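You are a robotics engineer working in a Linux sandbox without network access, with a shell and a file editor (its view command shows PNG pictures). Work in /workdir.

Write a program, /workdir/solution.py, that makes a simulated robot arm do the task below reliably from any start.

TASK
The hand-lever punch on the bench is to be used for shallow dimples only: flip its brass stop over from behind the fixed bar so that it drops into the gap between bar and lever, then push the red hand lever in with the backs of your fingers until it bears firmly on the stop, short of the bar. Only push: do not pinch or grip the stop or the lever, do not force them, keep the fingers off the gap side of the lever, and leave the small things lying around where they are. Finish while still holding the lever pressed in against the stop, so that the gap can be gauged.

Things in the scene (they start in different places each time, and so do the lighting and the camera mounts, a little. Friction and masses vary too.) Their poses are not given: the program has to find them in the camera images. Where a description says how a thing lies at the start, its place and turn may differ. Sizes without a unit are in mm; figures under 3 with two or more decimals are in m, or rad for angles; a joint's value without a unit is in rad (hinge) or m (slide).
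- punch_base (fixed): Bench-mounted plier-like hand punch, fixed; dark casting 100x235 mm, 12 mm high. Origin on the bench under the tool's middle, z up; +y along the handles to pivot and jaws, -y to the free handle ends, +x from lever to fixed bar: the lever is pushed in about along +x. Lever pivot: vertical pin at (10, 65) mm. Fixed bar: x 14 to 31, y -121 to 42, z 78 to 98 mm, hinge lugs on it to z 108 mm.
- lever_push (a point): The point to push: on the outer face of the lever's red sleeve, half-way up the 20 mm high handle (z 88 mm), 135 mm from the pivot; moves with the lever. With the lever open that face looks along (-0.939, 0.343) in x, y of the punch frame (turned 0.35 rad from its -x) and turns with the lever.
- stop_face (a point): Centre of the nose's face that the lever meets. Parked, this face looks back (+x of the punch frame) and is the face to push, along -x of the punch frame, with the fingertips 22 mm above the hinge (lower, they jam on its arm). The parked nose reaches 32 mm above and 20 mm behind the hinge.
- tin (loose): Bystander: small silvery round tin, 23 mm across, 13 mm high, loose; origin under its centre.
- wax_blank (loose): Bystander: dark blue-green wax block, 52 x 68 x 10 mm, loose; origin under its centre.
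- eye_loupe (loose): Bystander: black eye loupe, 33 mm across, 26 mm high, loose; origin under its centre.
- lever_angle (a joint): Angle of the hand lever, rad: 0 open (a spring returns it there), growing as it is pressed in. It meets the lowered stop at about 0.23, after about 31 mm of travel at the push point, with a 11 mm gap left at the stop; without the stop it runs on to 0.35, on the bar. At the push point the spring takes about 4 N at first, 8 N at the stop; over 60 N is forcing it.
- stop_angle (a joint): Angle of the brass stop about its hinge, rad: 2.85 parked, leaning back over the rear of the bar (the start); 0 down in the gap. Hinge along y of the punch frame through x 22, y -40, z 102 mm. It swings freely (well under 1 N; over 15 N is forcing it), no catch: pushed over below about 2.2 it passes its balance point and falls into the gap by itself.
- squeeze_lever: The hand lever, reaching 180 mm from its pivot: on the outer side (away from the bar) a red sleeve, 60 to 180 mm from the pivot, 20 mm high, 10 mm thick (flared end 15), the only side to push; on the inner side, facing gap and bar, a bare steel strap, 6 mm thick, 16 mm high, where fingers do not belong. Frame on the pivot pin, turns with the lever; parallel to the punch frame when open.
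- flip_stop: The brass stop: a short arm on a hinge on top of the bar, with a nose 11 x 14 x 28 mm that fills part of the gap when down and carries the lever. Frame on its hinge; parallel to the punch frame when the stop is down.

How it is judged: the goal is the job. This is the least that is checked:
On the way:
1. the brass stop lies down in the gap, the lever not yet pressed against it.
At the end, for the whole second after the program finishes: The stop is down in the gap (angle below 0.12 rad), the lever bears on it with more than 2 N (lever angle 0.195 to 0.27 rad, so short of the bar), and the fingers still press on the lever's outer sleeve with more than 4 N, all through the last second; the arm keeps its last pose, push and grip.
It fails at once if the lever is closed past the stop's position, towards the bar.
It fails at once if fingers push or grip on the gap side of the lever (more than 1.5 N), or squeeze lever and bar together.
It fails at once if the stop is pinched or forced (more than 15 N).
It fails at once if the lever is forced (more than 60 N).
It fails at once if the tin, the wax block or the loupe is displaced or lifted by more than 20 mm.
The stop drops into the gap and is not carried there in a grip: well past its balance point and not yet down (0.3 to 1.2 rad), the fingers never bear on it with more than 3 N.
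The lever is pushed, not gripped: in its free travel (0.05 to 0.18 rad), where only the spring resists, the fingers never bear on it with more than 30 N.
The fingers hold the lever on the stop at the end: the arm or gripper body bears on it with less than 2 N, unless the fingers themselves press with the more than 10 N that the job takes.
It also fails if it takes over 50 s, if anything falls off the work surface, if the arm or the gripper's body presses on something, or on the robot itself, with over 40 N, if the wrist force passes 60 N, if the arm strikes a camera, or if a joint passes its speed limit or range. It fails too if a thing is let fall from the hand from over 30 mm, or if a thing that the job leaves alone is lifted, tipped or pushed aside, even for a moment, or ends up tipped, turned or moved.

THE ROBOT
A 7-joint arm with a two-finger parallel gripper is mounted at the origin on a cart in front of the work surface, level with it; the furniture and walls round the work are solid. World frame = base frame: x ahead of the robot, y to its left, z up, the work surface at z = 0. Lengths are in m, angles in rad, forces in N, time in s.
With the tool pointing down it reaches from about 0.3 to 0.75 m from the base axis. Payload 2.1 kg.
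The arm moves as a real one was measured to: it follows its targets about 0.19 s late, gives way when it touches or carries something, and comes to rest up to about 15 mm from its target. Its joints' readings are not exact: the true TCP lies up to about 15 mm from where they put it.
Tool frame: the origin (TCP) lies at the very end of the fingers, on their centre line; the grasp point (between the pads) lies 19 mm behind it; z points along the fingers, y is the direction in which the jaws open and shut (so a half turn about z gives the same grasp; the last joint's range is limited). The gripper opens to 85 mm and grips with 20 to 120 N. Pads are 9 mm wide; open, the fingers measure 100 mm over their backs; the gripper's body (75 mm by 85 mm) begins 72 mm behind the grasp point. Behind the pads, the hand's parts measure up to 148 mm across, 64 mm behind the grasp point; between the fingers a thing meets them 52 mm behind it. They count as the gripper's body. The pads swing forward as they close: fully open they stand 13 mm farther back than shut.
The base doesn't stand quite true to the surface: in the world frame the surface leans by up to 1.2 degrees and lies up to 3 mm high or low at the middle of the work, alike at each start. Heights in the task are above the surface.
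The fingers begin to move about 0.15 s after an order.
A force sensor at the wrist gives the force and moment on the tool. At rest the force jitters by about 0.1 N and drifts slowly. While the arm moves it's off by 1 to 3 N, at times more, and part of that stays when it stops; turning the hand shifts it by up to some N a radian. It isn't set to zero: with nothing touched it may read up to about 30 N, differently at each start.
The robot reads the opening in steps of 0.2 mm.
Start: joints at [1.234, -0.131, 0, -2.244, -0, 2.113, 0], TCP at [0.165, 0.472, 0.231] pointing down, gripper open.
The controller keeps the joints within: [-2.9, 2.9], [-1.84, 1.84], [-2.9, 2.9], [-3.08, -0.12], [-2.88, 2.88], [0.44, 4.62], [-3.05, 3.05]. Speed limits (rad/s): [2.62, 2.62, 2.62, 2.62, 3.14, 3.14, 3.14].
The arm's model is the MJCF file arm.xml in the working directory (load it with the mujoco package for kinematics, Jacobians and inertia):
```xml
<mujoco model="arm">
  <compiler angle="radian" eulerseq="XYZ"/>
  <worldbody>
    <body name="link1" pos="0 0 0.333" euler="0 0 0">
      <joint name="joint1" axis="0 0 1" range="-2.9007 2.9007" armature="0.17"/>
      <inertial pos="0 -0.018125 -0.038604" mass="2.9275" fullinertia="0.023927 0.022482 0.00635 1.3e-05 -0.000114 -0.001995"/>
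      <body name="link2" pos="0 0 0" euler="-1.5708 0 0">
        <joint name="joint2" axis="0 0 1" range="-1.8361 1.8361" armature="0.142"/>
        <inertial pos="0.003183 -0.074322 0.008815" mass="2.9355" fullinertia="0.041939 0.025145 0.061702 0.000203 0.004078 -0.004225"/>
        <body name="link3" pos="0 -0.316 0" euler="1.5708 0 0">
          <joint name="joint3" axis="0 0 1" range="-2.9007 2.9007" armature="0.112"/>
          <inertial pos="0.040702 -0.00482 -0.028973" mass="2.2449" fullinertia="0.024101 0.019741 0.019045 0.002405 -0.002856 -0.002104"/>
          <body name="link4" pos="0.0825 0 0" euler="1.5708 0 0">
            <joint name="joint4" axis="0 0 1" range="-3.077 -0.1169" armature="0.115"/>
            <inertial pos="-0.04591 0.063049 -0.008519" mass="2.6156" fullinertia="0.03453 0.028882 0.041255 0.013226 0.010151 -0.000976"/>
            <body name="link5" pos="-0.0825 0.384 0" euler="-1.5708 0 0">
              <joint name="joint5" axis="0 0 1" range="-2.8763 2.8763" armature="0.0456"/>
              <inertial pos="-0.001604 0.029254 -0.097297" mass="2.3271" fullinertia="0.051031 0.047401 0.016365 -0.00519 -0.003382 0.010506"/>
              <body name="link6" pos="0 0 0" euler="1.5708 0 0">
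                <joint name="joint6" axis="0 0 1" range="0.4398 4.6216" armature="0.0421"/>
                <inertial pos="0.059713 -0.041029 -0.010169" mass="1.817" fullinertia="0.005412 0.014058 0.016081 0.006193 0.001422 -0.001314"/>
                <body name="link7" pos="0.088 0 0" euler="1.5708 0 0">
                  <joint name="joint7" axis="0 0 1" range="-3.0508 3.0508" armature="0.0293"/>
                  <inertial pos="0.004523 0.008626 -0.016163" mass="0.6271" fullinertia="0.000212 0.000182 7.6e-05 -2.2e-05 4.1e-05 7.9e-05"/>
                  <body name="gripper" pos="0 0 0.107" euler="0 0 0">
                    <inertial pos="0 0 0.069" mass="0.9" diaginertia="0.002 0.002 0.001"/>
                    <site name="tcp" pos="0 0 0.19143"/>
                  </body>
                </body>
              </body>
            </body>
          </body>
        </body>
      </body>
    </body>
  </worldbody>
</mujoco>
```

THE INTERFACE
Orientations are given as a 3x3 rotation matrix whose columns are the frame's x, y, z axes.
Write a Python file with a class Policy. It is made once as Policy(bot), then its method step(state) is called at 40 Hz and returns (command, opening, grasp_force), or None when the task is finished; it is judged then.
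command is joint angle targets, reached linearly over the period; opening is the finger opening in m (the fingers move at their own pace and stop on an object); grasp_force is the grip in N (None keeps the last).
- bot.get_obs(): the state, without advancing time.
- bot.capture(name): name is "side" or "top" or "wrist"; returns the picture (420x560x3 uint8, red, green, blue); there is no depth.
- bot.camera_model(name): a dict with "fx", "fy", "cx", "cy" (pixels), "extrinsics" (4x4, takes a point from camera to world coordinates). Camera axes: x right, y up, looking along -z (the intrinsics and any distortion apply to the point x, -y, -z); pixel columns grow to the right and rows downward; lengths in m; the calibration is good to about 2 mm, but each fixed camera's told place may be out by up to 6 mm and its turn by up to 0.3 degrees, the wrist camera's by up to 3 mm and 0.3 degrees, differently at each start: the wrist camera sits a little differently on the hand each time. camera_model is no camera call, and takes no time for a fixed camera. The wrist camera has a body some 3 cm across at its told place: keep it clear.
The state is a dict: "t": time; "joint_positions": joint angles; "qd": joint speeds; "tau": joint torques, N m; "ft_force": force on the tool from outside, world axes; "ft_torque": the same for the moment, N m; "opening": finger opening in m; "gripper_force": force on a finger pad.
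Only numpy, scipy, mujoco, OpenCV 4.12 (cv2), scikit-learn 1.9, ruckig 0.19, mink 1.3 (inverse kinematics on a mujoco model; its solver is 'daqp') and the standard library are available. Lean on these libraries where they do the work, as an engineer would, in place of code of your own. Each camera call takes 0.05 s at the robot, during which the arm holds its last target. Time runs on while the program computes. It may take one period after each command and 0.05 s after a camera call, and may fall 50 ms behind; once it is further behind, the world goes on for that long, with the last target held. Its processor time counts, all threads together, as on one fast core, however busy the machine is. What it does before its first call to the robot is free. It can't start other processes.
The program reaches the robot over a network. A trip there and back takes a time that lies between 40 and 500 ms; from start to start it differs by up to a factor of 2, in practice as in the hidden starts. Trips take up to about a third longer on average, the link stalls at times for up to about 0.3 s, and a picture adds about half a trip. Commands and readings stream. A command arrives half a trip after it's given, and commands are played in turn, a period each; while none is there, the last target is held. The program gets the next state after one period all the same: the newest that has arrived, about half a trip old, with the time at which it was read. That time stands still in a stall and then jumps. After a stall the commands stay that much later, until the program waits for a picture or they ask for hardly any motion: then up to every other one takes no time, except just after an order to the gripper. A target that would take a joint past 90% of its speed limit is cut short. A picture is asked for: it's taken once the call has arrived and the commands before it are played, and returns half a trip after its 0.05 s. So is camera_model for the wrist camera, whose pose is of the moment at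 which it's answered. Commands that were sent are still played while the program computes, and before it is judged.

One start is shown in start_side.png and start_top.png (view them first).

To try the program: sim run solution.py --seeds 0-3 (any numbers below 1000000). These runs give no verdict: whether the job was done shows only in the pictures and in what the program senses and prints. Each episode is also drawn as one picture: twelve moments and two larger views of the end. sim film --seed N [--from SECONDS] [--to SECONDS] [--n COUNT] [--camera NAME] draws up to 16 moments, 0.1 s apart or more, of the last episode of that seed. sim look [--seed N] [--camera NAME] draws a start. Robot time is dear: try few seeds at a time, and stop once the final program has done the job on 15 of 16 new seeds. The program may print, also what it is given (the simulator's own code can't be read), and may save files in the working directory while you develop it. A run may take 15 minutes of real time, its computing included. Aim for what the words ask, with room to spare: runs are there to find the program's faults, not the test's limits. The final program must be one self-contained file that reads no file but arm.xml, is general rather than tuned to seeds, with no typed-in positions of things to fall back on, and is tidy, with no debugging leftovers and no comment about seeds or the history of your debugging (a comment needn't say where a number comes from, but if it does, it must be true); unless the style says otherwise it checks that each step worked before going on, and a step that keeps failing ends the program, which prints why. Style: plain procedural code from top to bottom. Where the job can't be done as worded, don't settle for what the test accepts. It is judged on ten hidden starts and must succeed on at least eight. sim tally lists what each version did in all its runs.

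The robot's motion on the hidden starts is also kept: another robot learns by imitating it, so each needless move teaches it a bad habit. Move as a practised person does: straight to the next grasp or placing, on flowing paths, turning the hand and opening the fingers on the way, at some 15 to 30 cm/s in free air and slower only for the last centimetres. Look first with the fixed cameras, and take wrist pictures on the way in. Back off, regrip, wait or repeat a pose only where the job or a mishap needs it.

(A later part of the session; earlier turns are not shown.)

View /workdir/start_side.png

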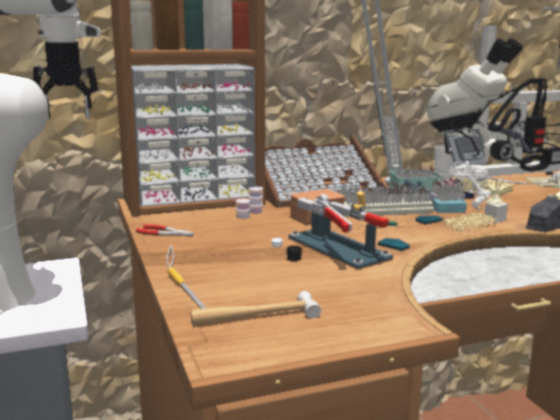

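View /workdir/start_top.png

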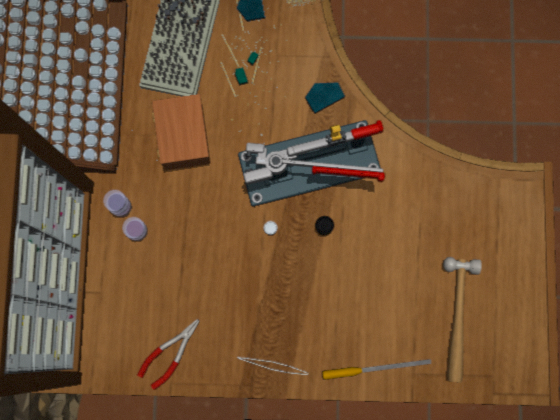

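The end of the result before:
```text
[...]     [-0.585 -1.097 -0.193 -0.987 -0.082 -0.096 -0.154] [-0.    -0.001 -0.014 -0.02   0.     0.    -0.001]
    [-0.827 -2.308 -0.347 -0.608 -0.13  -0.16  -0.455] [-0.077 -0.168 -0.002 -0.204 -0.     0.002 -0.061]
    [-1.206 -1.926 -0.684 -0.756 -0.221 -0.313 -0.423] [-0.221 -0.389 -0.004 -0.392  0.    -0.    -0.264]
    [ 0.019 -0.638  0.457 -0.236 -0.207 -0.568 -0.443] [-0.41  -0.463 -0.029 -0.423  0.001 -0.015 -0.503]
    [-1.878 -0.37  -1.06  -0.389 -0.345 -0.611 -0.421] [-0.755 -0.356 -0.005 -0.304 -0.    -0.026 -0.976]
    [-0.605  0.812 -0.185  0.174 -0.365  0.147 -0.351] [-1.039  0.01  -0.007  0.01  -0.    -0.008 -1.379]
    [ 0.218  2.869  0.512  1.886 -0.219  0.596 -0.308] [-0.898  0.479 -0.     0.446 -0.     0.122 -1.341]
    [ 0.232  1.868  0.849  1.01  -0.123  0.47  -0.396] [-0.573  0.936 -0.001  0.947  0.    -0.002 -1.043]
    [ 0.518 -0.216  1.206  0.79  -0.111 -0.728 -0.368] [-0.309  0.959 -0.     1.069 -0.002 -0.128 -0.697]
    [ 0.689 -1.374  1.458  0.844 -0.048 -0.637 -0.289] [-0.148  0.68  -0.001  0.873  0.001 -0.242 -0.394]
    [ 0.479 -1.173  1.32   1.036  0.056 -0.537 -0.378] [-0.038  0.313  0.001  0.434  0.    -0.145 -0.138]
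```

```bash
cd /workdir; cat > ba.py <<'E'
import pickle,glob,numpy as np,cv2,itertools
from scipy.ndimage import map_coordinates
from scipy.optimize import least_squares
from scipy.spatial.transform import Rotation as Rot
np.set_printoptions(precision=2,suppress=True,linewidth=160)
def Rz(a): return Rot.from_euler('z',a).as_matrix()
def proj(c,P):
    E=c['extrinsics'];p=(P-E[:3,3])@E[:3,:3];return np.c_[c['cx']-c['fx']*p[:,0]/p[:,2],c['cy']+c['fy']*p[:,1]/p[:,2]],-p[:,2]
def edges(im):
    f=im.astype('f4');m=((f[...,0]>2.6*f[...,1:].max(2))&(f[...,0]>60)).astype('u1')
    cs=[c[:,0] for c in cv2.findContours(m,cv2.RETR_EXTERNAL,cv2.CHAIN_APPROX_NONE)[0] if len(c)>40]
    P=np.vstack(cs)[::2];b=cv2.GaussianBlur(m.astype('f4'),(0,0),1.5);gy,gx=np.gradient(b)
    N=-np.c_[gx[P[:,1],P[:,0]],gy[P[:,1],P[:,0]]];N/=np.linalg.norm(N,axis=1,keepdims=True)+1e-9
    s=np.linspace(-1.5,3.5,11);X=P[:,None]+s[:,None]*N[:,None]
    C=cv2.remap(f,X.astype('f4'),None,cv2.INTER_LINEAR);d=C[:,0]-C[:,-1]
    a=np.einsum('nkc,nc->nk',C-C[:,-1:],d)/((d*d).sum(1)[:,None]+1)
    return P+N*(s[0]+np.trapezoid(np.clip(a,0,1),s))[:,None],N,C[:,-1]
def box(x,y,z,r): return np.array(list(itertools.product(*[(a+r,b-r) for a,b in(x,y,z)])))*1e-3,r*1e-3
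I,Jx=np.triu_indices(8,1);U=np.c_[np.cos(np.arange(8)*np.pi/8),np.sin(np.arange(8)*np.pi/8)]
def sdf(c,V,r,P):
    p,z=proj(c,V);e=p[I]-p[Jx];n=np.r_[e[:,::-1]*[1,-1]/np.linalg.norm(e,axis=1)[:,None],U];n=np.r_[n,-n]
    return (P@n.T-(p@n.T+(r*c['fx']/z)[:,None]).max(0)).max(1)
G0=dict(bx0=13.5,bx1=31.5,by0=-121,by1=-69,bh=10,br=4,fw=11,fy=-113,fh=12,fr=3,lo=-13,li=-3,l0=-180,l1=-60,lr=3,go=-18,gy=-170,gh=12,gr=3,ang=.35)
def solids(g):
    c=(g['bx0']+g['bx1'])/2
    S=[box((g['bx0'],g['bx1']),(g['by0'],g['by1']),(88-g['bh'],88+g['bh']),g['br']),box((c-g['fw'],c+g['fw']),(g['by0'],g['fy']),(88-g['fh'],88+g['fh']),g['fr'])]
    for V,r in [box((g['lo'],g['li']),(g['l0'],g['l1']),(78,98),g['lr']),box((g['go'],g['li']),(g['l0'],g['gy']),(88-g['gh'],88+g['gh']),g['gr'])]:
        S.append((V@Rz(-g['ang']).T+[.01,.065,0],r))
    return S
def res(S,x,c,P):
    R=Rot.from_rotvec([x[4],x[5],0]).as_matrix()@Rz(x[3]);return np.min([sdf(c,(V-[.022,-.04,.1])@R.T+x[:3],r,P) for V,r in S],0)
if __name__=='__main__':
  V=[];X=[]
  for k,f in enumerate(sorted(glob.glob('d/e*.pkl'))):
    log,pics,org,yaw=pickle.load(open(f,'rb'));x0=np.r_[org+Rz(yaw)@[.022,-.04,.1],yaw,0,0];X.append(x0)
    for j,(n,im,c,o) in enumerate(pics):
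        if j<3:continue
        P,N,out=edges(im);S=solids(G0);k1=np.abs(res(S,x0,c,P))<22
        k1&=(out.max(1)>25)&(P[:,1]>4)
        lever=np.argmin([sdf(c,(v-[.022,-.04,.1])@Rz(yaw).T+x0[:3],r,P) for v,r in S],0)>=2
        k1&=~(lever&(N@[-.92,-.39]>.5))
        x=least_squares(lambda x:res(S,np.r_[x,0,0],c,P[k1]),x0[:4],loss='soft_l1',x_scale=[1,1,1,10]).x
        k1&=np.abs(res(S,np.r_[x,0,0],c,P))<4
        V.append((k,j,c,P[k1],im,x));print(k,j,(x-x0[:4])*1e3)
  keys=list(G0);n=len(keys);g0=np.array(list(G0.values()));sig=np.array([{'l0':.02,'l1':.5,'by0':.3,'ang':.002}.get(k,1.5) for k in keys])
  def F(p):
    S=solids(dict(zip(keys,p[:n])));x=p[n:n+18].reshape(3,6);dc=p[n+18:].reshape(3,6);r=[(p[:n]-g0)/sig,(dc/[.002,.002,.002,.003,.003,.003]).ravel()]
    for k,j,c,P,im,_ in V:
        D=np.eye(4);D[:3,3]=dc[k,:3];D[:3,:3]=Rot.from_rotvec(dc[k,3:]).as_matrix()
        r.append(res(S,x[k],dict(c,extrinsics=c['extrinsics']@D),P))
    return np.concatenate(r)
  p0=np.r_[g0,np.ravel([np.r_[V[6*k][5],0,0] for k in range(3)]),np.zeros(18)]
  s=least_squares(F,p0,loss='soft_l1',f_scale=.4,x_scale='jac',max_nfev=30);p=s.x
  g=dict(zip(keys,p[:n]));print({k:round(float(v),3) for k,v in g.items()});print(np.median(np.abs(s.fun)))
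  print((p[n:n+18].reshape(3,6)-X)*1e3);print(p[n+18:].reshape(3,6)*1e3)
  S=solids(g);T=[]
  for k,j,c,P,im,x in V:
    x4=least_squares(lambda x:res(S,np.r_[x,0,0],c,P),x,loss='soft_l1',f_scale=.4,x_scale=[1,1,1,10])
    x6=least_squares(lambda x:res(S,x,c,P),np.r_[x,0,0],loss='soft_l1',f_scale=.4,x_scale=[1,1,1,10,10,10])
    print(k,j,(x4.x-X[k][:4])*1e3,(x6.x-X[k])*1e3,np.median(abs(x4.fun)).round(2),np.median(abs(x6.fun)).round(2))
    if j==4:
        b=cv2.resize(im,None,fx=4,fy=4,interpolation=cv2.INTER_CUBIC);gr=np.mgrid[0:560:.25,0:420:.25][:,1200:1920,320:1200].reshape(2,-1).T
        for q in gr[np.abs(res(S,x6.x,c,gr))<.12]:b[int(q[1]*4+2),int(q[0]*4+2)]=(0,255,255)
        for q in P:cv2.circle(b,tuple((q*4+2).astype(int)),1,(0,255,0),-1)
        T.append(b[320:1200,1200:1920])
  cv2.imwrite('t.png',np.hstack(T)[...,::-1])
E
time python ba.py
```

View /workdir/t.png

```text
0 3 [ -0.56  -4.74   3.49 -19.84]
0 4 [ -0.52  -3.77   4.49 -19.46]
0 5 [  0.65  -3.55   3.97 -16.12]
0 6 [  1.59  -2.76   5.16 -12.28]
0 7 [  1.56  -3.8    4.97 -14.27]
0 8 [  0.72  -5.98   3.99 -19.77]
1 3 [  1.98  -2.96   3.6  -25.64]
1 4 [  1.71  -2.13   4.7  -26.46]
1 5 [  2.44  -1.27   4.46 -21.18]
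1 6 [  3.01   0.02   6.2  -16.71]
1 7 [  3.65  -0.94   5.35 -15.88]
1 8 [  3.62  -3.12   4.71 -21.45]
2 3 [ 11.96 -10.43   4.23 -24.43]
2 4 [ 11.89  -9.65   5.44 -24.24]
2 5 [  8.04  -8.93  39.93 -19.69]
2 6 [ 12.96  -7.31   5.89 -15.23]
2 7 [  6.25   6.8   26.68 -19.94]
2 8 [  7.58  -6.16  47.15 -23.37]
{'bx0': 13.218, 'bx1': 30.069, 'by0': -120.89, 'by1': -66.609, 'bh': 8.456, 'br': 4.916, 'fw': 11.649, 'fy': -113.323, 'fh': 8.605, 'fr': 2.399, 'lo': -12.391, 'li': -1.639, 'l0': -180.001, 'l1': -59.791, 'lr': 3.165, 'go': -17.275, 'gy': -168.39, 'gh': 10.322, 'gr': 4.155, 'ang': 0.349}
0.22038089152482598
[[  0.94  -2.09   9.45 -26.   -14.5   -8.14]
 [  2.37   1.13  10.67 -32.61 -12.12 -23.14]
 [ 12.59  -6.46   9.48 -32.81  -9.6  -22.41]]
[[  0.99   3.23  -0.2  -21.1    2.45  -9.97]
 [  0.62   1.84   0.25 -19.56   2.84 -12.61]
 [  1.16   1.47  -1.3  -16.44   6.74 -11.07]]
0 3 [  0.15  -5.64   7.79 -21.21] [  0.1   -4.95   6.63 -12.48 -28.54  17.4 ] 0.29 0.21
0 4 [  0.27  -4.54   8.19 -18.66] [  0.22  -3.83   7.51  -9.43 -36.64   8.74] 0.26 0.23
0 5 [  1.22  -4.58   9.01 -21.31] [  0.96  -3.77   7.55 -13.48 -38.17   8.69] 0.18 0.17
0 6 [  0.93  -3.56  10.08 -14.  ] [  0.69  -3.15   9.24 -15.69 -29.21 -26.47] 0.29 0.19
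0 7 [  1.97  -4.32  11.23 -21.67] [  1.67  -4.46  12.15 -23.12  -4.4  -21.42] 0.16 0.16
0 8 [  0.97  -6.44  10.34 -20.55] [  0.53  -5.68   9.9  -15.55 -52.15 -16.08] 0.17 0.16
1 3 [  3.34  -3.41   8.73 -26.61] [  2.82  -2.76   9.98 -17.9  -40.94 -42.57] 0.36 0.13
1 4 [  3.25  -2.57   8.95 -29.75] [  2.74  -1.85   9.95 -17.06 -41.25 -33.49] 0.39 0.13
1 5 [  3.39  -1.95   9.68 -26.  ] [  2.84  -0.98   6.5  -14.38 -54.12  11.83] 0.32 0.22
1 6 [  2.61  -0.9   10.53 -16.17] [  2.61  -0.57   9.44 -16.34 -23.54   1.14] 0.26 0.18
1 7 [  4.19  -1.23  11.63 -23.06] [  3.13  -1.22  13.41 -21.47 -18.91 -73.26] 0.15 0.12
1 8 [  4.    -3.39  10.83 -22.24] [  3.88  -2.93   8.99 -20.69 -47.5   -4.63] 0.22 0.2
2 3 [ 13.17 -10.84   8.89 -27.62] [ 12.84 -10.51   9.42 -21.01 -26.5  -17.93] 0.17 0.16
2 4 [ 13.03  -9.93   9.28 -25.65] [ 12.74  -9.58   9.13 -19.08 -25.04 -10.92] 0.23 0.22
2 5 [  8.54  -8.88  46.75 -23.99] [  8.23  -8.87  48.02 -24.67  -0.8  -19.92] 0.15 0.14
2 6 [ 12.51  -8.45  11.29 -17.14] [ 12.41  -8.18   9.9  -18.62 -25.15 -17.3 ] 0.2 0.15
2 7 [  5.97   8.73  34.37 -21.22] [  4.86   7.4   41.55 -28.81  34.54 -74.94] 0.17 0.19
2 8 [  8.06  -4.73  57.67 -32.47] [  8.26  -4.59  56.29 -28.55 -25.97  20.6 ] 0.45 0.65

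real	0m12.450s
user	0m21.338s
sys	0m2.071s
```

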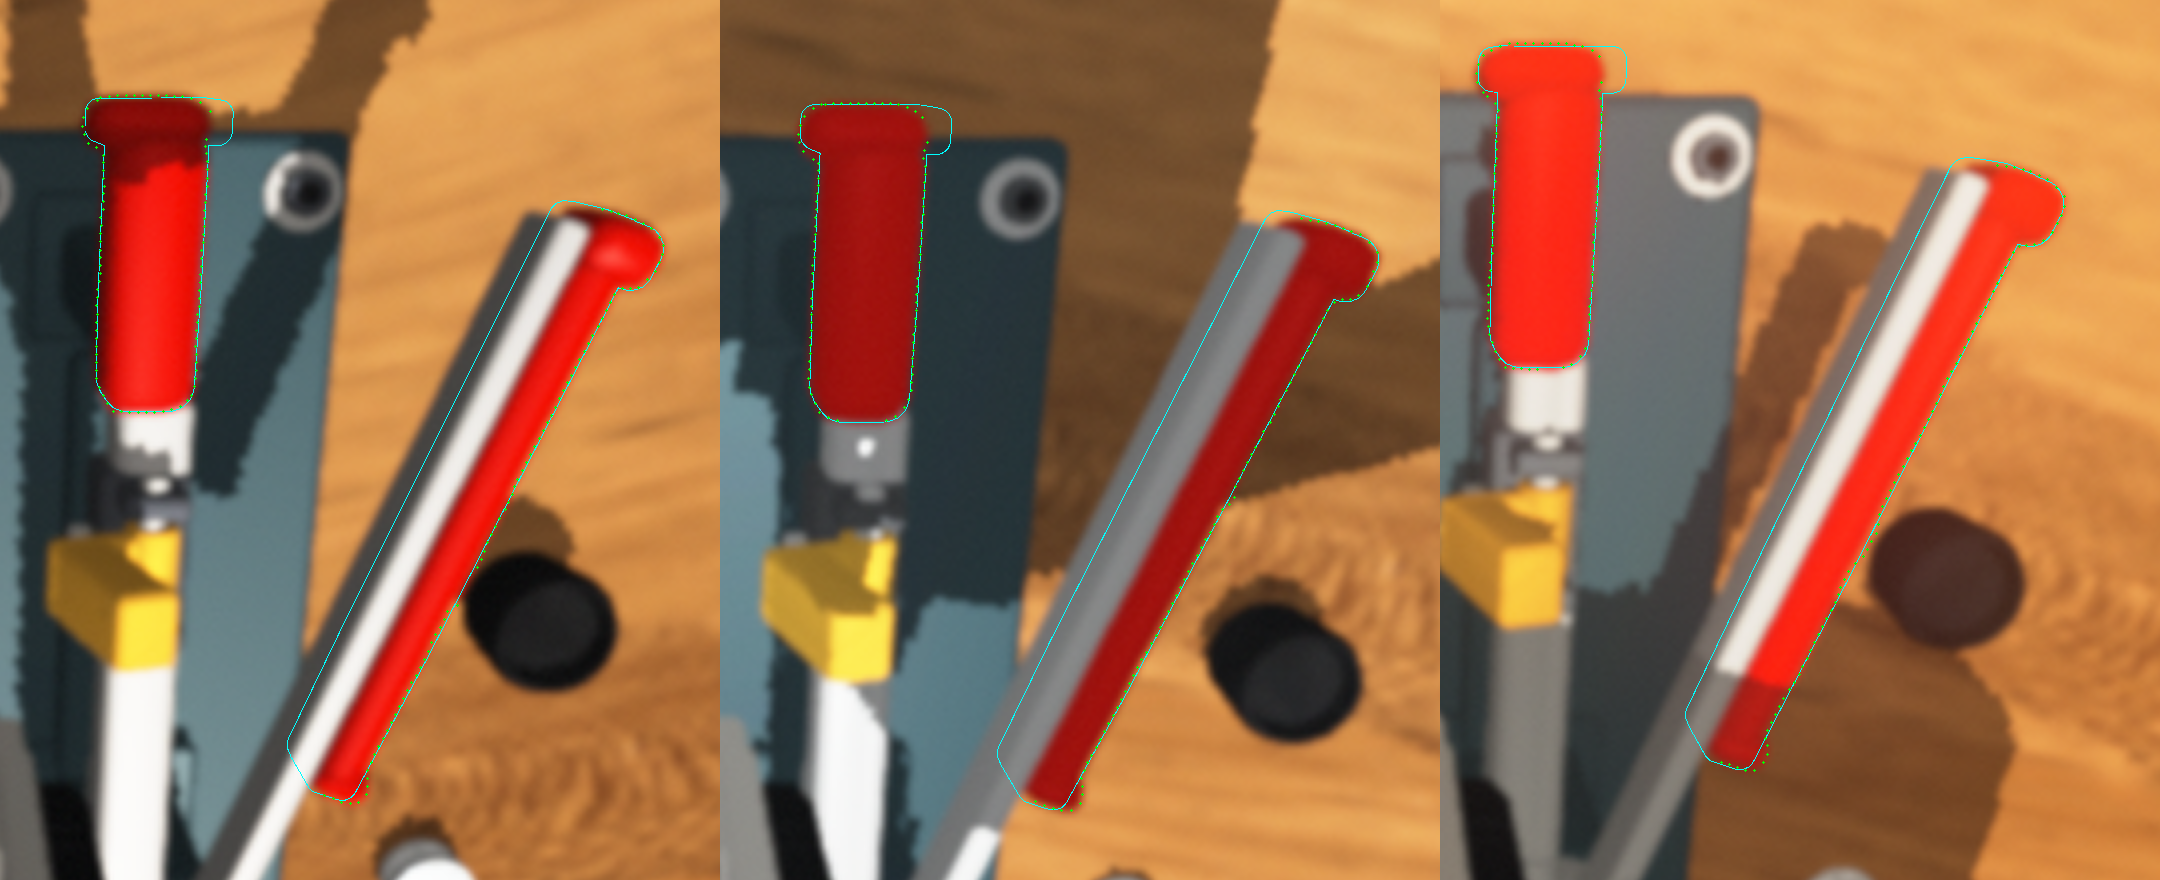

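```bash
cd /workdir; python - <<'E'
s=open('ba.py').read()
s=s.replace("G0=dict(bx0=13.5,bx1=31.5,by0=-121,by1=-69,bh=10,br=4,fw=11,","G0=dict(bx0=14,bx1=31,by0=-121,by1=-67,bh=10,br=4.9,fw=34,f0=14,po=-14,py=-65,pr=2,")
s=s.replace("box((c-g['fw'],c+g['fw'])","box((g['f0'],g['fw'])")
s=s.replace("g['gr'])]:","g['gr']),box((g['po'],g['li']),(g['py'],g['l1']),(78,98),g['pr'])]:")
s=s.replace("k1=np.abs(res(S,x0,c,P))<22","k1=np.abs(res(S,x0,c,P))<30")
s=s.replace("x0[:4],loss='soft_l1',x_scale=[1,1,1,10]).x","x0[:4]+[[0,-.004,.006,-.02],[.002,-.002,.006,-.02],[.012,-.009,.006,-.02]][k],loss='soft_l1',x_scale=[1,1,1,10]).x")
s=s.replace("'ang':.002}","'ang':.002,'bh':.3,'bx0':.3,'bx1':.3}")
open('ba.py','w').write(s)
E
python ba.py
```

```text
0 3 [ -0.94  -4.83   2.71 -21.87]
0 4 [ -0.85  -3.77   3.87 -20.98]
0 5 [  0.64  -3.72   4.19 -17.9 ]
0 6 [  1.52  -3.01   5.22 -12.97]
0 7 [  1.51  -4.57   6.11 -20.18]
0 8 [  0.6   -6.29   4.3  -20.89]
1 3 [  1.95  -3.18   3.56 -26.87]
1 4 [  1.59  -2.3    4.48 -27.65]
1 5 [  2.55  -1.42   4.88 -22.78]
1 6 [  3.04  -0.24   6.06 -17.39]
1 7 [  3.94  -1.75   6.61 -22.44]
1 8 [  3.64  -3.42   5.   -22.42]
2 3 [ 11.91 -10.75   4.05 -26.15]
2 4 [ 11.75  -9.86   5.06 -26.04]
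2 5 [ 12.7   -8.86   5.24 -20.09]
2 6 [ 13.05  -7.95   6.58 -17.03]
2 7 [ 14.27  -9.59   8.43 -24.21]
2 8 [ 13.56 -10.94   6.08 -22.49]
{'bx0': 13.992, 'bx1': 30.843, 'by0': -120.982, 'by1': -66.589, 'bh': 9.014, 'br': 5.528, 'fw': 34.455, 'f0': 14.327, 'po': -13.853, 'py': -67.361, 'pr': 3.14, 'fy': -111.607, 'fh': 9.95, 'fr': 4.84, 'lo': -11.569, 'li': -0.907, 'l0': -180.0, 'l1': -60.06, 'lr': 3.067, 'go': -16.374, 'gy': -168.364, 'gh': 10.333, 'gr': 4.119, 'ang': 0.35}
0.18637218458533766
[[  1.3    2.27   9.68 -27.16 -10.87 -13.58]
 [  1.36   4.05  10.42 -33.73 -10.6  -24.37]
 [ 11.51  -4.66  10.4  -34.44  -5.99 -22.63]]
[[  0.97  -0.46  -1.26 -22.6    2.2   -9.24]
 [  0.25  -0.53  -0.87 -20.87   2.2  -11.75]
 [  1.17   0.04  -1.01 -19.09   6.88 -10.47]]
0 3 [ -0.54  -5.25   7.45 -22.66] [ -0.56  -4.76   6.82 -15.74 -27.79  12.65] 0.21 0.14
0 4 [ -0.35  -4.25   7.92 -21.33] [ -0.34  -3.75   7.92 -14.06 -32.37   3.31] 0.22 0.2
0 5 [  0.59  -4.07   8.87 -21.18] [  0.11  -3.46   8.92 -14.4  -35.2   -7.6 ] 0.17 0.14
0 6 [  0.35  -3.28  10.06 -16.04] [ -0.04  -2.9    9.42 -18.79 -31.47 -37.73] 0.19 0.12
0 7 [  1.3   -4.    11.03 -22.29] [  0.55  -3.55  12.77 -21.59 -43.16 -51.97] 0.15 0.14
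0 8 [  0.37  -6.2   10.39 -23.09] [  0.07  -5.58   9.48 -19.31 -47.52 -10.75] 0.14 0.15
1 3 [  2.53  -3.33   8.33 -27.71] [  2.08  -2.73   9.94 -19.4  -40.62 -44.49] 0.31 0.1
1 4 [  2.38  -2.43   8.62 -29.97] [  1.96  -1.81   9.79 -18.14 -40.92 -34.27] 0.38 0.11
1 5 [  2.61  -1.73   9.6  -25.58] [  1.83  -1.2    8.88 -17.35 -39.63 -22.17] 0.29 0.19
1 6 [  1.98  -0.92  10.48 -18.4 ] [  1.78  -0.7    9.92 -20.12 -16.76 -15.55] 0.19 0.14
1 7 [  3.46  -1.21  11.46 -24.02] [  2.56  -1.31  13.27 -24.44 -15.64 -69.29] 0.16 0.13
1 8 [  3.47  -3.52  10.77 -26.38] [  3.24  -3.08   9.33 -23.93 -40.26  -6.14] 0.18 0.17
2 3 [ 12.4  -10.87   8.64 -28.55] [ 12.15 -10.54   8.75 -23.02 -27.37 -12.76] 0.13 0.11
2 4 [ 12.31  -9.99   9.12 -27.36] [ 12.07  -9.66   9.34 -21.3  -25.21 -15.46] 0.18 0.18
2 5 [ 12.52  -9.11   9.97 -22.34] [ 12.03  -8.83   8.91 -19.41 -37.66 -21.91] 0.18 0.12
2 6 [ 11.86  -8.54  11.31 -19.39] [ 11.76  -8.32   9.97 -21.77 -20.22 -23.5 ] 0.18 0.14
2 7 [ 13.54  -9.22  13.61 -25.59] [ 13.38 -10.    15.18 -30.42  46.92 -28.66] 0.17 0.17
2 8 [ 13.09 -10.89  12.2  -23.67] [ 12.49 -10.2   10.97 -24.12 -58.79 -39.35] 0.16 0.18
```

```bash
cd /workdir; cat > solution.py <<'E'
"""Flip the punch's brass stop into the gap, then hold the hand lever pressed against it.

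The top camera finds the punch; a wrist picture on the way in places it relative to the
hand. The shut fingers sweep the stop over, go on down outside the lever and push it in.
Poses of the hand are (x, y, z, yaw), fingers pointing down, their backs facing along yaw.
"""
import itertools

import cv2
import mink
import mujoco
import numpy as np
import ruckig
from scipy.interpolate import BSpline
from scipy.optimize import least_squares
from scipy.spatial.transform import Rotation

DT = 0.025
GRIP = 40.0             # N, keeps the empty fingers shut
LEAD = 0.08             # s, targets run ahead by this much to offset the arm's damping
BUMP = 9.0              # N, more than this is an unexpected contact
PRESS = 15.0            # N on the lever, of which its spring takes about 8
TRIES = 3

# The punch, in its own frame.
PIVOT = np.array([0.010, 0.065, 0.0])
HINGE = np.array([0.022, -0.040, 0.102])
LEVER_OPEN = 0.35       # turn of the open lever away from the bar
LEVER_AT_STOP = 0.23
PUSH_RADIUS = 0.135
SLEEVE_FACE = 0.0116    # from the lever's centre line to the sleeve's outer face
SLEEVE_CENTRES = np.array([[-0.0375, -0.0455, 0.093], [0.0228, -0.0945, 0.093]])  # lever, bar

# Where the fingertips go, in the punch frame.
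FINGER_BACK = 0.0075    # from the TCP to the back of a shut finger
FLIP_Z = HINGE[2] + 0.025
PUSH_Z = 0.083
HOVER = (0.068, HINGE[1], 0.180, 0.0)


class Failed(Exception):
    """A step that cannot be completed; the message says why."""


# ---------------------------------------------------------------- geometry

def turn(yaw):
    return Rotation.from_euler("z", yaw).as_matrix()


def to_world(punch, points):
    return punch[:3] + np.asarray(points) @ turn(punch[3]).T


def hand_pose(punch, pose):
    return np.r_[to_world(punch, pose[:3]), punch[3] + pose[3]]


def push_pose(lever_angle, clearance=0.0):
    """Hand pose in the punch frame with a finger's back at the lever's push point."""
    offset = [-SLEEVE_FACE - FINGER_BACK - clearance, -PUSH_RADIUS, PUSH_Z]
    return np.r_[PIVOT + turn(lever_angle - LEVER_OPEN) @ offset, LEVER_AT_STOP - LEVER_OPEN]


def rounded_box(x, y, z, radius, on_lever=False):
    """A solid given in mm, as the corners of its core and the radius round them, in m."""
    core = 1e-3 * np.array(list(itertools.product(*[(a + radius, b - radius) for a, b in (x, y, z)])))
    return (PIVOT + core @ turn(-LEVER_OPEN).T if on_lever else core), 1e-3 * radius


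SLEEVES = [
    [rounded_box((-11.6, -0.9), (-180, -60), (78, 98), 3.1, True),          # lever: sleeve,
     rounded_box((-16.4, -0.9), (-180, -168.4), (77.7, 98.3), 4.1, True),   # flared end,
     rounded_box((-13.9, -0.9), (-67.4, -60), (78, 98), 3.1, True)],        # lip
    [rounded_box((14, 30.8), (-121, -66.6), (79, 97), 5.5),                 # bar: sleeve,
     rounded_box((14.3, 34.5), (-121, -111.6), (78, 98), 4.6)],             # flared end
]


# ---------------------------------------------------------------- vision

def project(camera, points):
    """Pixels and depths of world points."""
    frame = np.asarray(camera["extrinsics"])
    x, y, z = ((points - frame[:3, 3]) @ frame[:3, :3]).T
    return np.c_[camera["cx"] - camera["fx"] * x / z, camera["cy"] + camera["fy"] * y / z], -z


def onto_plane(camera, pixels, height):
    frame = np.asarray(camera["extrinsics"])
    rays = np.c_[(pixels[:, 0] - camera["cx"]) / camera["fx"],
                 (camera["cy"] - pixels[:, 1]) / camera["fy"], -np.ones(len(pixels))] @ frame[:3, :3].T
    return frame[:3, 3] + rays * (height - frame[2, 3]) / rays[:, 2:]


def red_blobs(image):
    """Masks of the sizeable red patches."""
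    red = (image[..., 0] > 2.6 * image[..., 1:].max(axis=2)) & (image[..., 0] > 45)
    count, labels, stats, _ = cv2.connectedComponentsWithStats(red.astype(np.uint8))
    return [labels == i for i in range(1, count) if stats[i, cv2.CC_STAT_AREA] > 100]


def find_sleeves(image, camera):
    """The masks of the lever's and the bar's sleeve and the rough punch pose they give, or None."""
    blobs = []
    for mask in red_blobs(image):
        points = onto_plane(camera, cv2.findNonZero(mask.astype(np.uint8))[:, 0], SLEEVE_CENTRES[0, 2])
        length = np.sqrt(12 * np.linalg.eigvalsh(np.cov(points.T))[-1])
        blobs.append((mask, points.mean(axis=0), length))
    span = SLEEVE_CENTRES[1] - SLEEVE_CENTRES[0]
    best, least = None, 0.035
    for (lever, a, lever_length), (bar, b, bar_length) in itertools.permutations(blobs, 2):
        misfit = (abs(lever_length - 0.123) + abs(bar_length - 0.054)
                  + abs(np.linalg.norm(b - a) - np.linalg.norm(span)))
        if misfit < least:
            yaw = np.angle(complex(*(b - a)[:2]) / complex(*span[:2]))
            origin = (a + b) / 2 - turn(yaw) @ SLEEVE_CENTRES.mean(axis=0)
            best, least = ((lever, bar), np.r_[origin, yaw]), misfit
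    return best


def outline(image, mask):
    """Sub-pixel points on a patch's edge, and the outward normals there."""
    contours, _ = cv2.findContours(mask.astype(np.uint8), cv2.RETR_EXTERNAL, cv2.CHAIN_APPROX_NONE)
    points = max(contours, key=len)[::2, 0]
    down, across = np.gradient(cv2.GaussianBlur(mask.astype(np.float32), (0, 0), 1.5))
    normals = -np.c_[across[points[:, 1], points[:, 0]], down[points[:, 1], points[:, 0]]]
    normals /= np.linalg.norm(normals, axis=1, keepdims=True) + 1e-9
    steps = np.linspace(-1.5, 3.5, 11)
    samples = (points[:, None] + steps[:, None] * normals[:, None]).astype(np.float32)
    colours = cv2.remap(image.astype(np.float32), samples, None, cv2.INTER_LINEAR)
    colours = colours - colours[:, -1:]
    inside = np.einsum("nkc,nc->nk", colours, colours[:, 0]) / ((colours[:, :1] ** 2).sum(axis=2) + 1)
    reach = steps[0] + np.trapezoid(np.clip(inside, 0, 1), steps)
    return points + normals * reach[:, None], normals


def silhouette_distance(camera, core, radius, pixels):
    """Signed distance in pixels from the silhouette of a rounded box."""
    corners, depths = project(camera, core)
    i, j = np.triu_indices(len(corners), 1)
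    sides = corners[i] - corners[j]
    angles = np.r_[np.arctan2(sides[:, 0], -sides[:, 1]), np.arange(8) * np.pi / 8]
    normals = np.array([np.cos(angles), np.sin(angles)])
    normals = np.c_[normals, -normals]
    extent = (corners @ normals + (radius * camera["fx"] / depths)[:, None]).max(axis=0)
    return (pixels @ normals - extent).max(axis=1)


def fit_punch(image, camera):
    """The punch pose, height included, that lays both sleeves on their outlines, or None."""
    found = find_sleeves(image, camera)
    if found is None:
        return None
    masks, rough = found
    (lever, normals), (bar, _) = (outline(image, mask) for mask in masks)
    # The steel strap hides the sleeve's gap side, so that edge is left out.
    ends, _ = project(camera, to_world(rough, [push_pose(0)[:3], push_pose(LEVER_AT_STOP)[:3]]))
    inward = (ends[1] - ends[0]) / np.linalg.norm(ends[1] - ends[0])
    lever = lever[normals @ inward < 0.4]

    def misfit(punch):
        return np.concatenate([
            np.min([silhouette_distance(camera, to_world(punch, core), radius, pixels)
                    for core, radius in solids], axis=0)
            for solids, pixels in zip(SLEEVES, (lever, bar))])

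    fit = least_squares(misfit, rough, loss="soft_l1", f_scale=0.4, x_scale=[1, 1, 1, 10],
                        ftol=1e-4, max_nfev=25)
    good = np.percentile(np.abs(fit.fun), 80) < 1.2 and abs(fit.x[2]) < 0.025
    return fit.x if good else None


def brass_in_gap(image, camera, punch):
    """The share of brass pixels where the lowered stop's nose would be seen."""
    nose = list(itertools.product([0.003], HINGE[1] + np.linspace(-0.004, 0.004, 5), np.linspace(0.088, 0.102, 6)))
    pixels, _ = project(camera, to_world(punch, nose))
    red, green, blue = cv2.remap(image, pixels[None].astype(np.float32), None, cv2.INTER_LINEAR)[0].T.astype(float)
    return np.mean((green - blue > 0.38 * red) & (green > 0.65 * red) & (red > green))


# ---------------------------------------------------------------- motion

class Arm:
    """The newest state, the last target and the kinematics."""

    def __init__(self):
        model = mujoco.MjModel.from_xml_path("arm.xml")
        self.planned = mink.Configuration(model)
        self.sensed = mink.Configuration(model)
        self.tool = mink.FrameTask("tcp", "site", position_cost=1.0, orientation_cost=1.0)
        self.elbow = mink.PostureTask(model, cost=[0, 0, 0.05, 0, 0, 0, 0])
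        self.elbow.set_target(np.zeros(7))
        self.limits = [mink.ConfigurationLimit(model)]
        self.state = None
        self.target = None


def sensed_pose(arm):
    arm.sensed.update(arm.state["joint_positions"])
    frame = arm.sensed.get_transform_frame_to_world("tcp", "site").as_matrix()
    return np.r_[frame[:3, 3], np.arctan2(frame[1, 1], frame[0, 1])]


def command(arm, pose):
    """One period's order: the hand to this pose, the fingers shut."""
    arm.target = np.array(pose)
    rotation = mink.SO3.from_matrix(turn(pose[3]) @ [[0, 1, 0], [1, 0, 0], [0, 0, -1]])
    arm.tool.set_target(mink.SE3.from_rotation_and_translation(rotation, arm.target[:3]))
    for _ in range(2):
        velocity = mink.solve_ik(arm.planned, [arm.tool, arm.elbow], DT, "daqp", 1e-6, limits=arm.limits)
        arm.planned.integrate_inplace(velocity, DT)
    return arm.planned.q.copy(), 0.0, GRIP


def path(poses, speed, acceleration):
    """Targets, one a period, along the polygon through these poses with its corners rounded."""
    degree = min(2, len(poses) - 1)
    knots = np.r_[[0] * degree, np.linspace(0, 1, len(poses) - degree + 1), [1] * degree]
    curve = BSpline(knots, np.array(poses), degree)
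    grid = np.linspace(0, 1, 400)
    arc = np.r_[0, np.cumsum(np.linalg.norm(np.diff(curve(grid)[:, :3], axis=0), axis=1))]
    request, timing = ruckig.InputParameter(1), ruckig.Trajectory(1)
    request.target_position = [arc[-1]]
    request.max_velocity, request.max_acceleration, request.max_jerk = [speed], [acceleration], [5 * acceleration]
    ruckig.Ruckig(1).calculate(request, timing)
    done = [timing.at_time(t)[0][0] for t in np.arange(0, timing.duration + DT, DT)]
    targets = curve(np.interp(done, arc, grid))
    return np.vstack([(targets + LEAD * np.gradient(targets, DT, axis=0))[:-1], targets[-1]])


def move(arm, poses, speed, acceleration):
    """Follow a path from the last target. On a bump, give way and return False."""
    unloaded = arm.state["ft_force"].copy()
    bumped = 0
    for pose in path([arm.target, *poses], speed, acceleration):
        yield command(arm, pose)
        bumped = bumped + 1 if np.linalg.norm(arm.state["ft_force"] - unloaded) > BUMP else 0
        if bumped >= 3:
            for relief in np.linspace(arm.target, sensed_pose(arm), 8):
                yield command(arm, relief)
            return False
    return True


def settle(arm):
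    """Hold until the arm has caught up. Returns the force reading at rest."""
    began, forces = arm.state["t"], []
    for _ in range(80):
        yield command(arm, arm.target)
        forces.append(arm.state["ft_force"])
        if arm.state["t"] > began + 0.15 and np.abs(arm.state["qd"]).max() < 0.025:
            break
    return np.mean(forces[-4:], axis=0)


# ---------------------------------------------------------------- the job

def locate_from_above(bot):
    for _ in range(TRIES):
        found = find_sleeves(bot.capture("top"), bot.camera_model("top"))
        if found is not None:
            return found[1]
    raise Failed("the top camera does not show the punch's two red sleeves")


def locate_from_wrist(bot):
    for _ in range(TRIES):
        punch = fit_punch(bot.capture("wrist"), bot.camera_model("wrist"))
        if punch is not None:
            return punch
    raise Failed("the punch's sleeves cannot be matched in the wrist picture")


def approach(arm, punch):
    """Draw the hand in, clear of the furniture beside the start, and swing it out behind the stop."""
    hover = hand_pose(punch, HOVER)
    drawn_in = arm.target + [-0.03, -0.22, 0, 0]
    swung_out = np.r_[0.25 * drawn_in[:2] + 0.75 * hover[:2], arm.target[2], hover[3]]
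    if not (yield from move(arm, [drawn_in, swung_out, hover], 0.29, 0.6)):
        raise Failed("the hand met something on its way to the punch")


def flip_stop(bot, arm):
    """Sweep the stop over and go on down outside the lever. Returns the punch pose and the force at rest."""
    ready = push_pose(0, clearance=0.011)
    x, y = HOVER[:2]
    sweep = [(x, y, FLIP_Z, 0), (0.040, y, FLIP_Z, 0), (-0.010, y, FLIP_Z, 0),
             (ready[0] - 0.004, ready[1], FLIP_Z, ready[3]), ready]
    for attempt in range(1, TRIES + 1):
        yield from settle(arm)
        punch = locate_from_wrist(bot)
        swept = yield from move(arm, [hand_pose(punch, pose) for pose in sweep], 0.11, 0.5)
        unloaded = yield from settle(arm)
        if swept and brass_in_gap(bot.capture("wrist"), bot.camera_model("wrist"), punch) > 0.5:
            return punch, unloaded
        why = "the stop is not down in the gap" if swept else "the fingers bumped into the punch"
        print(f"flip {attempt}: {why}")
        if attempt < TRIES:
            hover = hand_pose(punch, HOVER)
            raised = np.r_[arm.target[:2], hover[2:]]
            if not (yield from move(arm, [(arm.target + raised) / 2, raised, hover], 0.15, 0.5)):
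                raise Failed("the hand met something on its way back behind the stop")
    raise Failed(f"{why} after {TRIES} tries")


def press_lever(arm, punch, unloaded):
    """Push the lever in until it bears on the stop with PRESS on the fingers, and check that it holds."""
    start, on_stop = arm.target, hand_pose(punch, push_pose(LEVER_AT_STOP))
    stroke = np.linalg.norm(on_stop[:3] - start[:3])
    along = (on_stop[:3] - start[:3]) / stroke
    advance, speed, forces, steady = 0.0, 0.0, [], 0
    for _ in range(int(10 / DT)):
        forces.append((unloaded - arm.state["ft_force"]) @ along)
        force = np.mean(forces[-3:])
        past_stop = (sensed_pose(arm) - on_stop)[:3] @ along
        if past_stop > 0.012:
            raise Failed("the lever does not meet the stop")
        steady = steady + 1 if abs(force - PRESS) < 1.5 and np.abs(arm.state["qd"]).max() < 0.02 else 0
        if steady >= 8:
            if past_stop < -0.007:
                raise Failed("the lever is held up short of the stop")
            print(f"lever held on the stop with {force:.1f} N")
            return
        wanted = np.clip(0.003 * (PRESS - force), -0.02, 0.05)
        speed = min(wanted, speed + 0.3 * DT)
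        advance += speed * DT
        yield command(arm, start + np.r_[advance * along, 0])
    raise Failed("the push on the lever does not settle")


def job(bot, arm):
    try:
        arm.target = sensed_pose(arm)
        arm.planned.update(arm.state["joint_positions"])
        punch = locate_from_above(bot)
        yield from approach(arm, punch)
        punch, unloaded = yield from flip_stop(bot, arm)
        yield from press_lever(arm, punch, unloaded)
    except Failed as reason:
        print(f"giving up: {reason}")


class Policy:
    def __init__(self, bot):
        self.arm = Arm()
        self.orders = job(bot, self.arm)

    def step(self, state):
        self.arm.state = state
        return next(self.orders, None)
E
cat > tail.py <<'E'

import pickle, time
_P=Policy; EV=[]
def _wrap(name):
    f=globals()[name]
    def g(*a):
        t=time.process_time();r=f(*a);EV.append((name,a,r,time.process_time()-t));return r
    globals()[name]=g
for _n in('fit_punch','brass_in_gap','find_sleeves'):_wrap(_n)
class Policy(_P):
    def __init__(s,bot):
        super().__init__(bot);s.bot=bot;s.log=[]
    def step(s,st):
        r=super().step(st);s.log.append((st,sensed_pose(s.arm),s.arm.target.copy(),len(EV)))
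        if r is None:
            end=(s.bot.capture('wrist'),s.bot.camera_model('wrist'),s.bot.get_obs())
            k='%.4f'%abs(s.log[0][0]['ft_force'][0]);print('log',k,[(e[0],np.round(e[2],4),round(e[3],3)) for e in EV if e[0]!='find_sleeves'])
            pickle.dump((s.log,EV,end),open(f'd/r{k}.pkl','wb'))
        return r
E
cat > off.py <<'E'
import pickle,glob,time,numpy as np,solution as S
for f in sorted(glob.glob('d/e*.pkl')):
    log,pics,org,yaw=pickle.load(open(f,'rb'))
    print('top',S.find_sleeves(pics[0][1],pics[0][2])[1].round(4))
    for j in(3,4):
        t=time.time();r=S.fit_punch(*pics[j][1:3]);print(r.round(4),time.time()-t)
print(S.push_pose(0),S.push_pose(.23),S.push_pose(0,.011))
E
python off.py && cat solution.py tail.py > dev.py && sim run dev.py --seeds 0-1
```

```text
top [ 0.5226 -0.0135  0.     -0.2585]
[ 0.5236 -0.0186  0.008  -0.2781] 0.04738044738769531
[ 0.5238 -0.0176  0.0083 -0.2776] 0.045529842376708984
top [0.5398 0.0961 0.     0.1852]
[0.5438 0.0935 0.0086 0.1634] 0.046460628509521484
[0.5438 0.0944 0.0089 0.1611] 0.0422823429107666
top [0.5975 0.0915 0.     0.2475]
[0.6114 0.0809 0.0088 0.2282] 0.042758941650390625
[0.6112 0.0817 0.0093 0.2302] 0.03466296195983887
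[-0.05423322 -0.05526597  0.083      -0.12      ] [-0.02512379 -0.06674266  0.083      -0.12      ] [-0.06456632 -0.05149409  0.083      -0.12      ]
seed 0: ran (11.33 s)
  peaks (forces smoothed over 0.04 s; joint_speed as a share of its limit): {'wrist_N': 16.1, 'joint_speed': 0.38}
  printed:
    lever held on the stop with 14.1 N
    log 2.6391 [('fit_punch', array([0.5447, 0.0945, 0.0096, 0.1621]), 0.077), ('brass_in_gap', np.float64(1.0), 0.0)]
seed 1: ran (11.39 s)
  peaks (forces smoothed over 0.04 s; joint_speed as a share of its limit): {'wrist_N': 15.86, 'joint_speed': 0.38}
  printed:
    lever held on the stop with 14.1 N
    log 0.7421 [('fit_punch', array([0.6113, 0.0816, 0.0096, 0.2304]), 0.052), ('brass_in_gap', np.float64(1.0), 0.001)]
seed 0 drawn, picture: /workdir/pics/film_11_0.png
seed 1 drawn, picture: /workdir/pics/film_11_1.png
2 run
```

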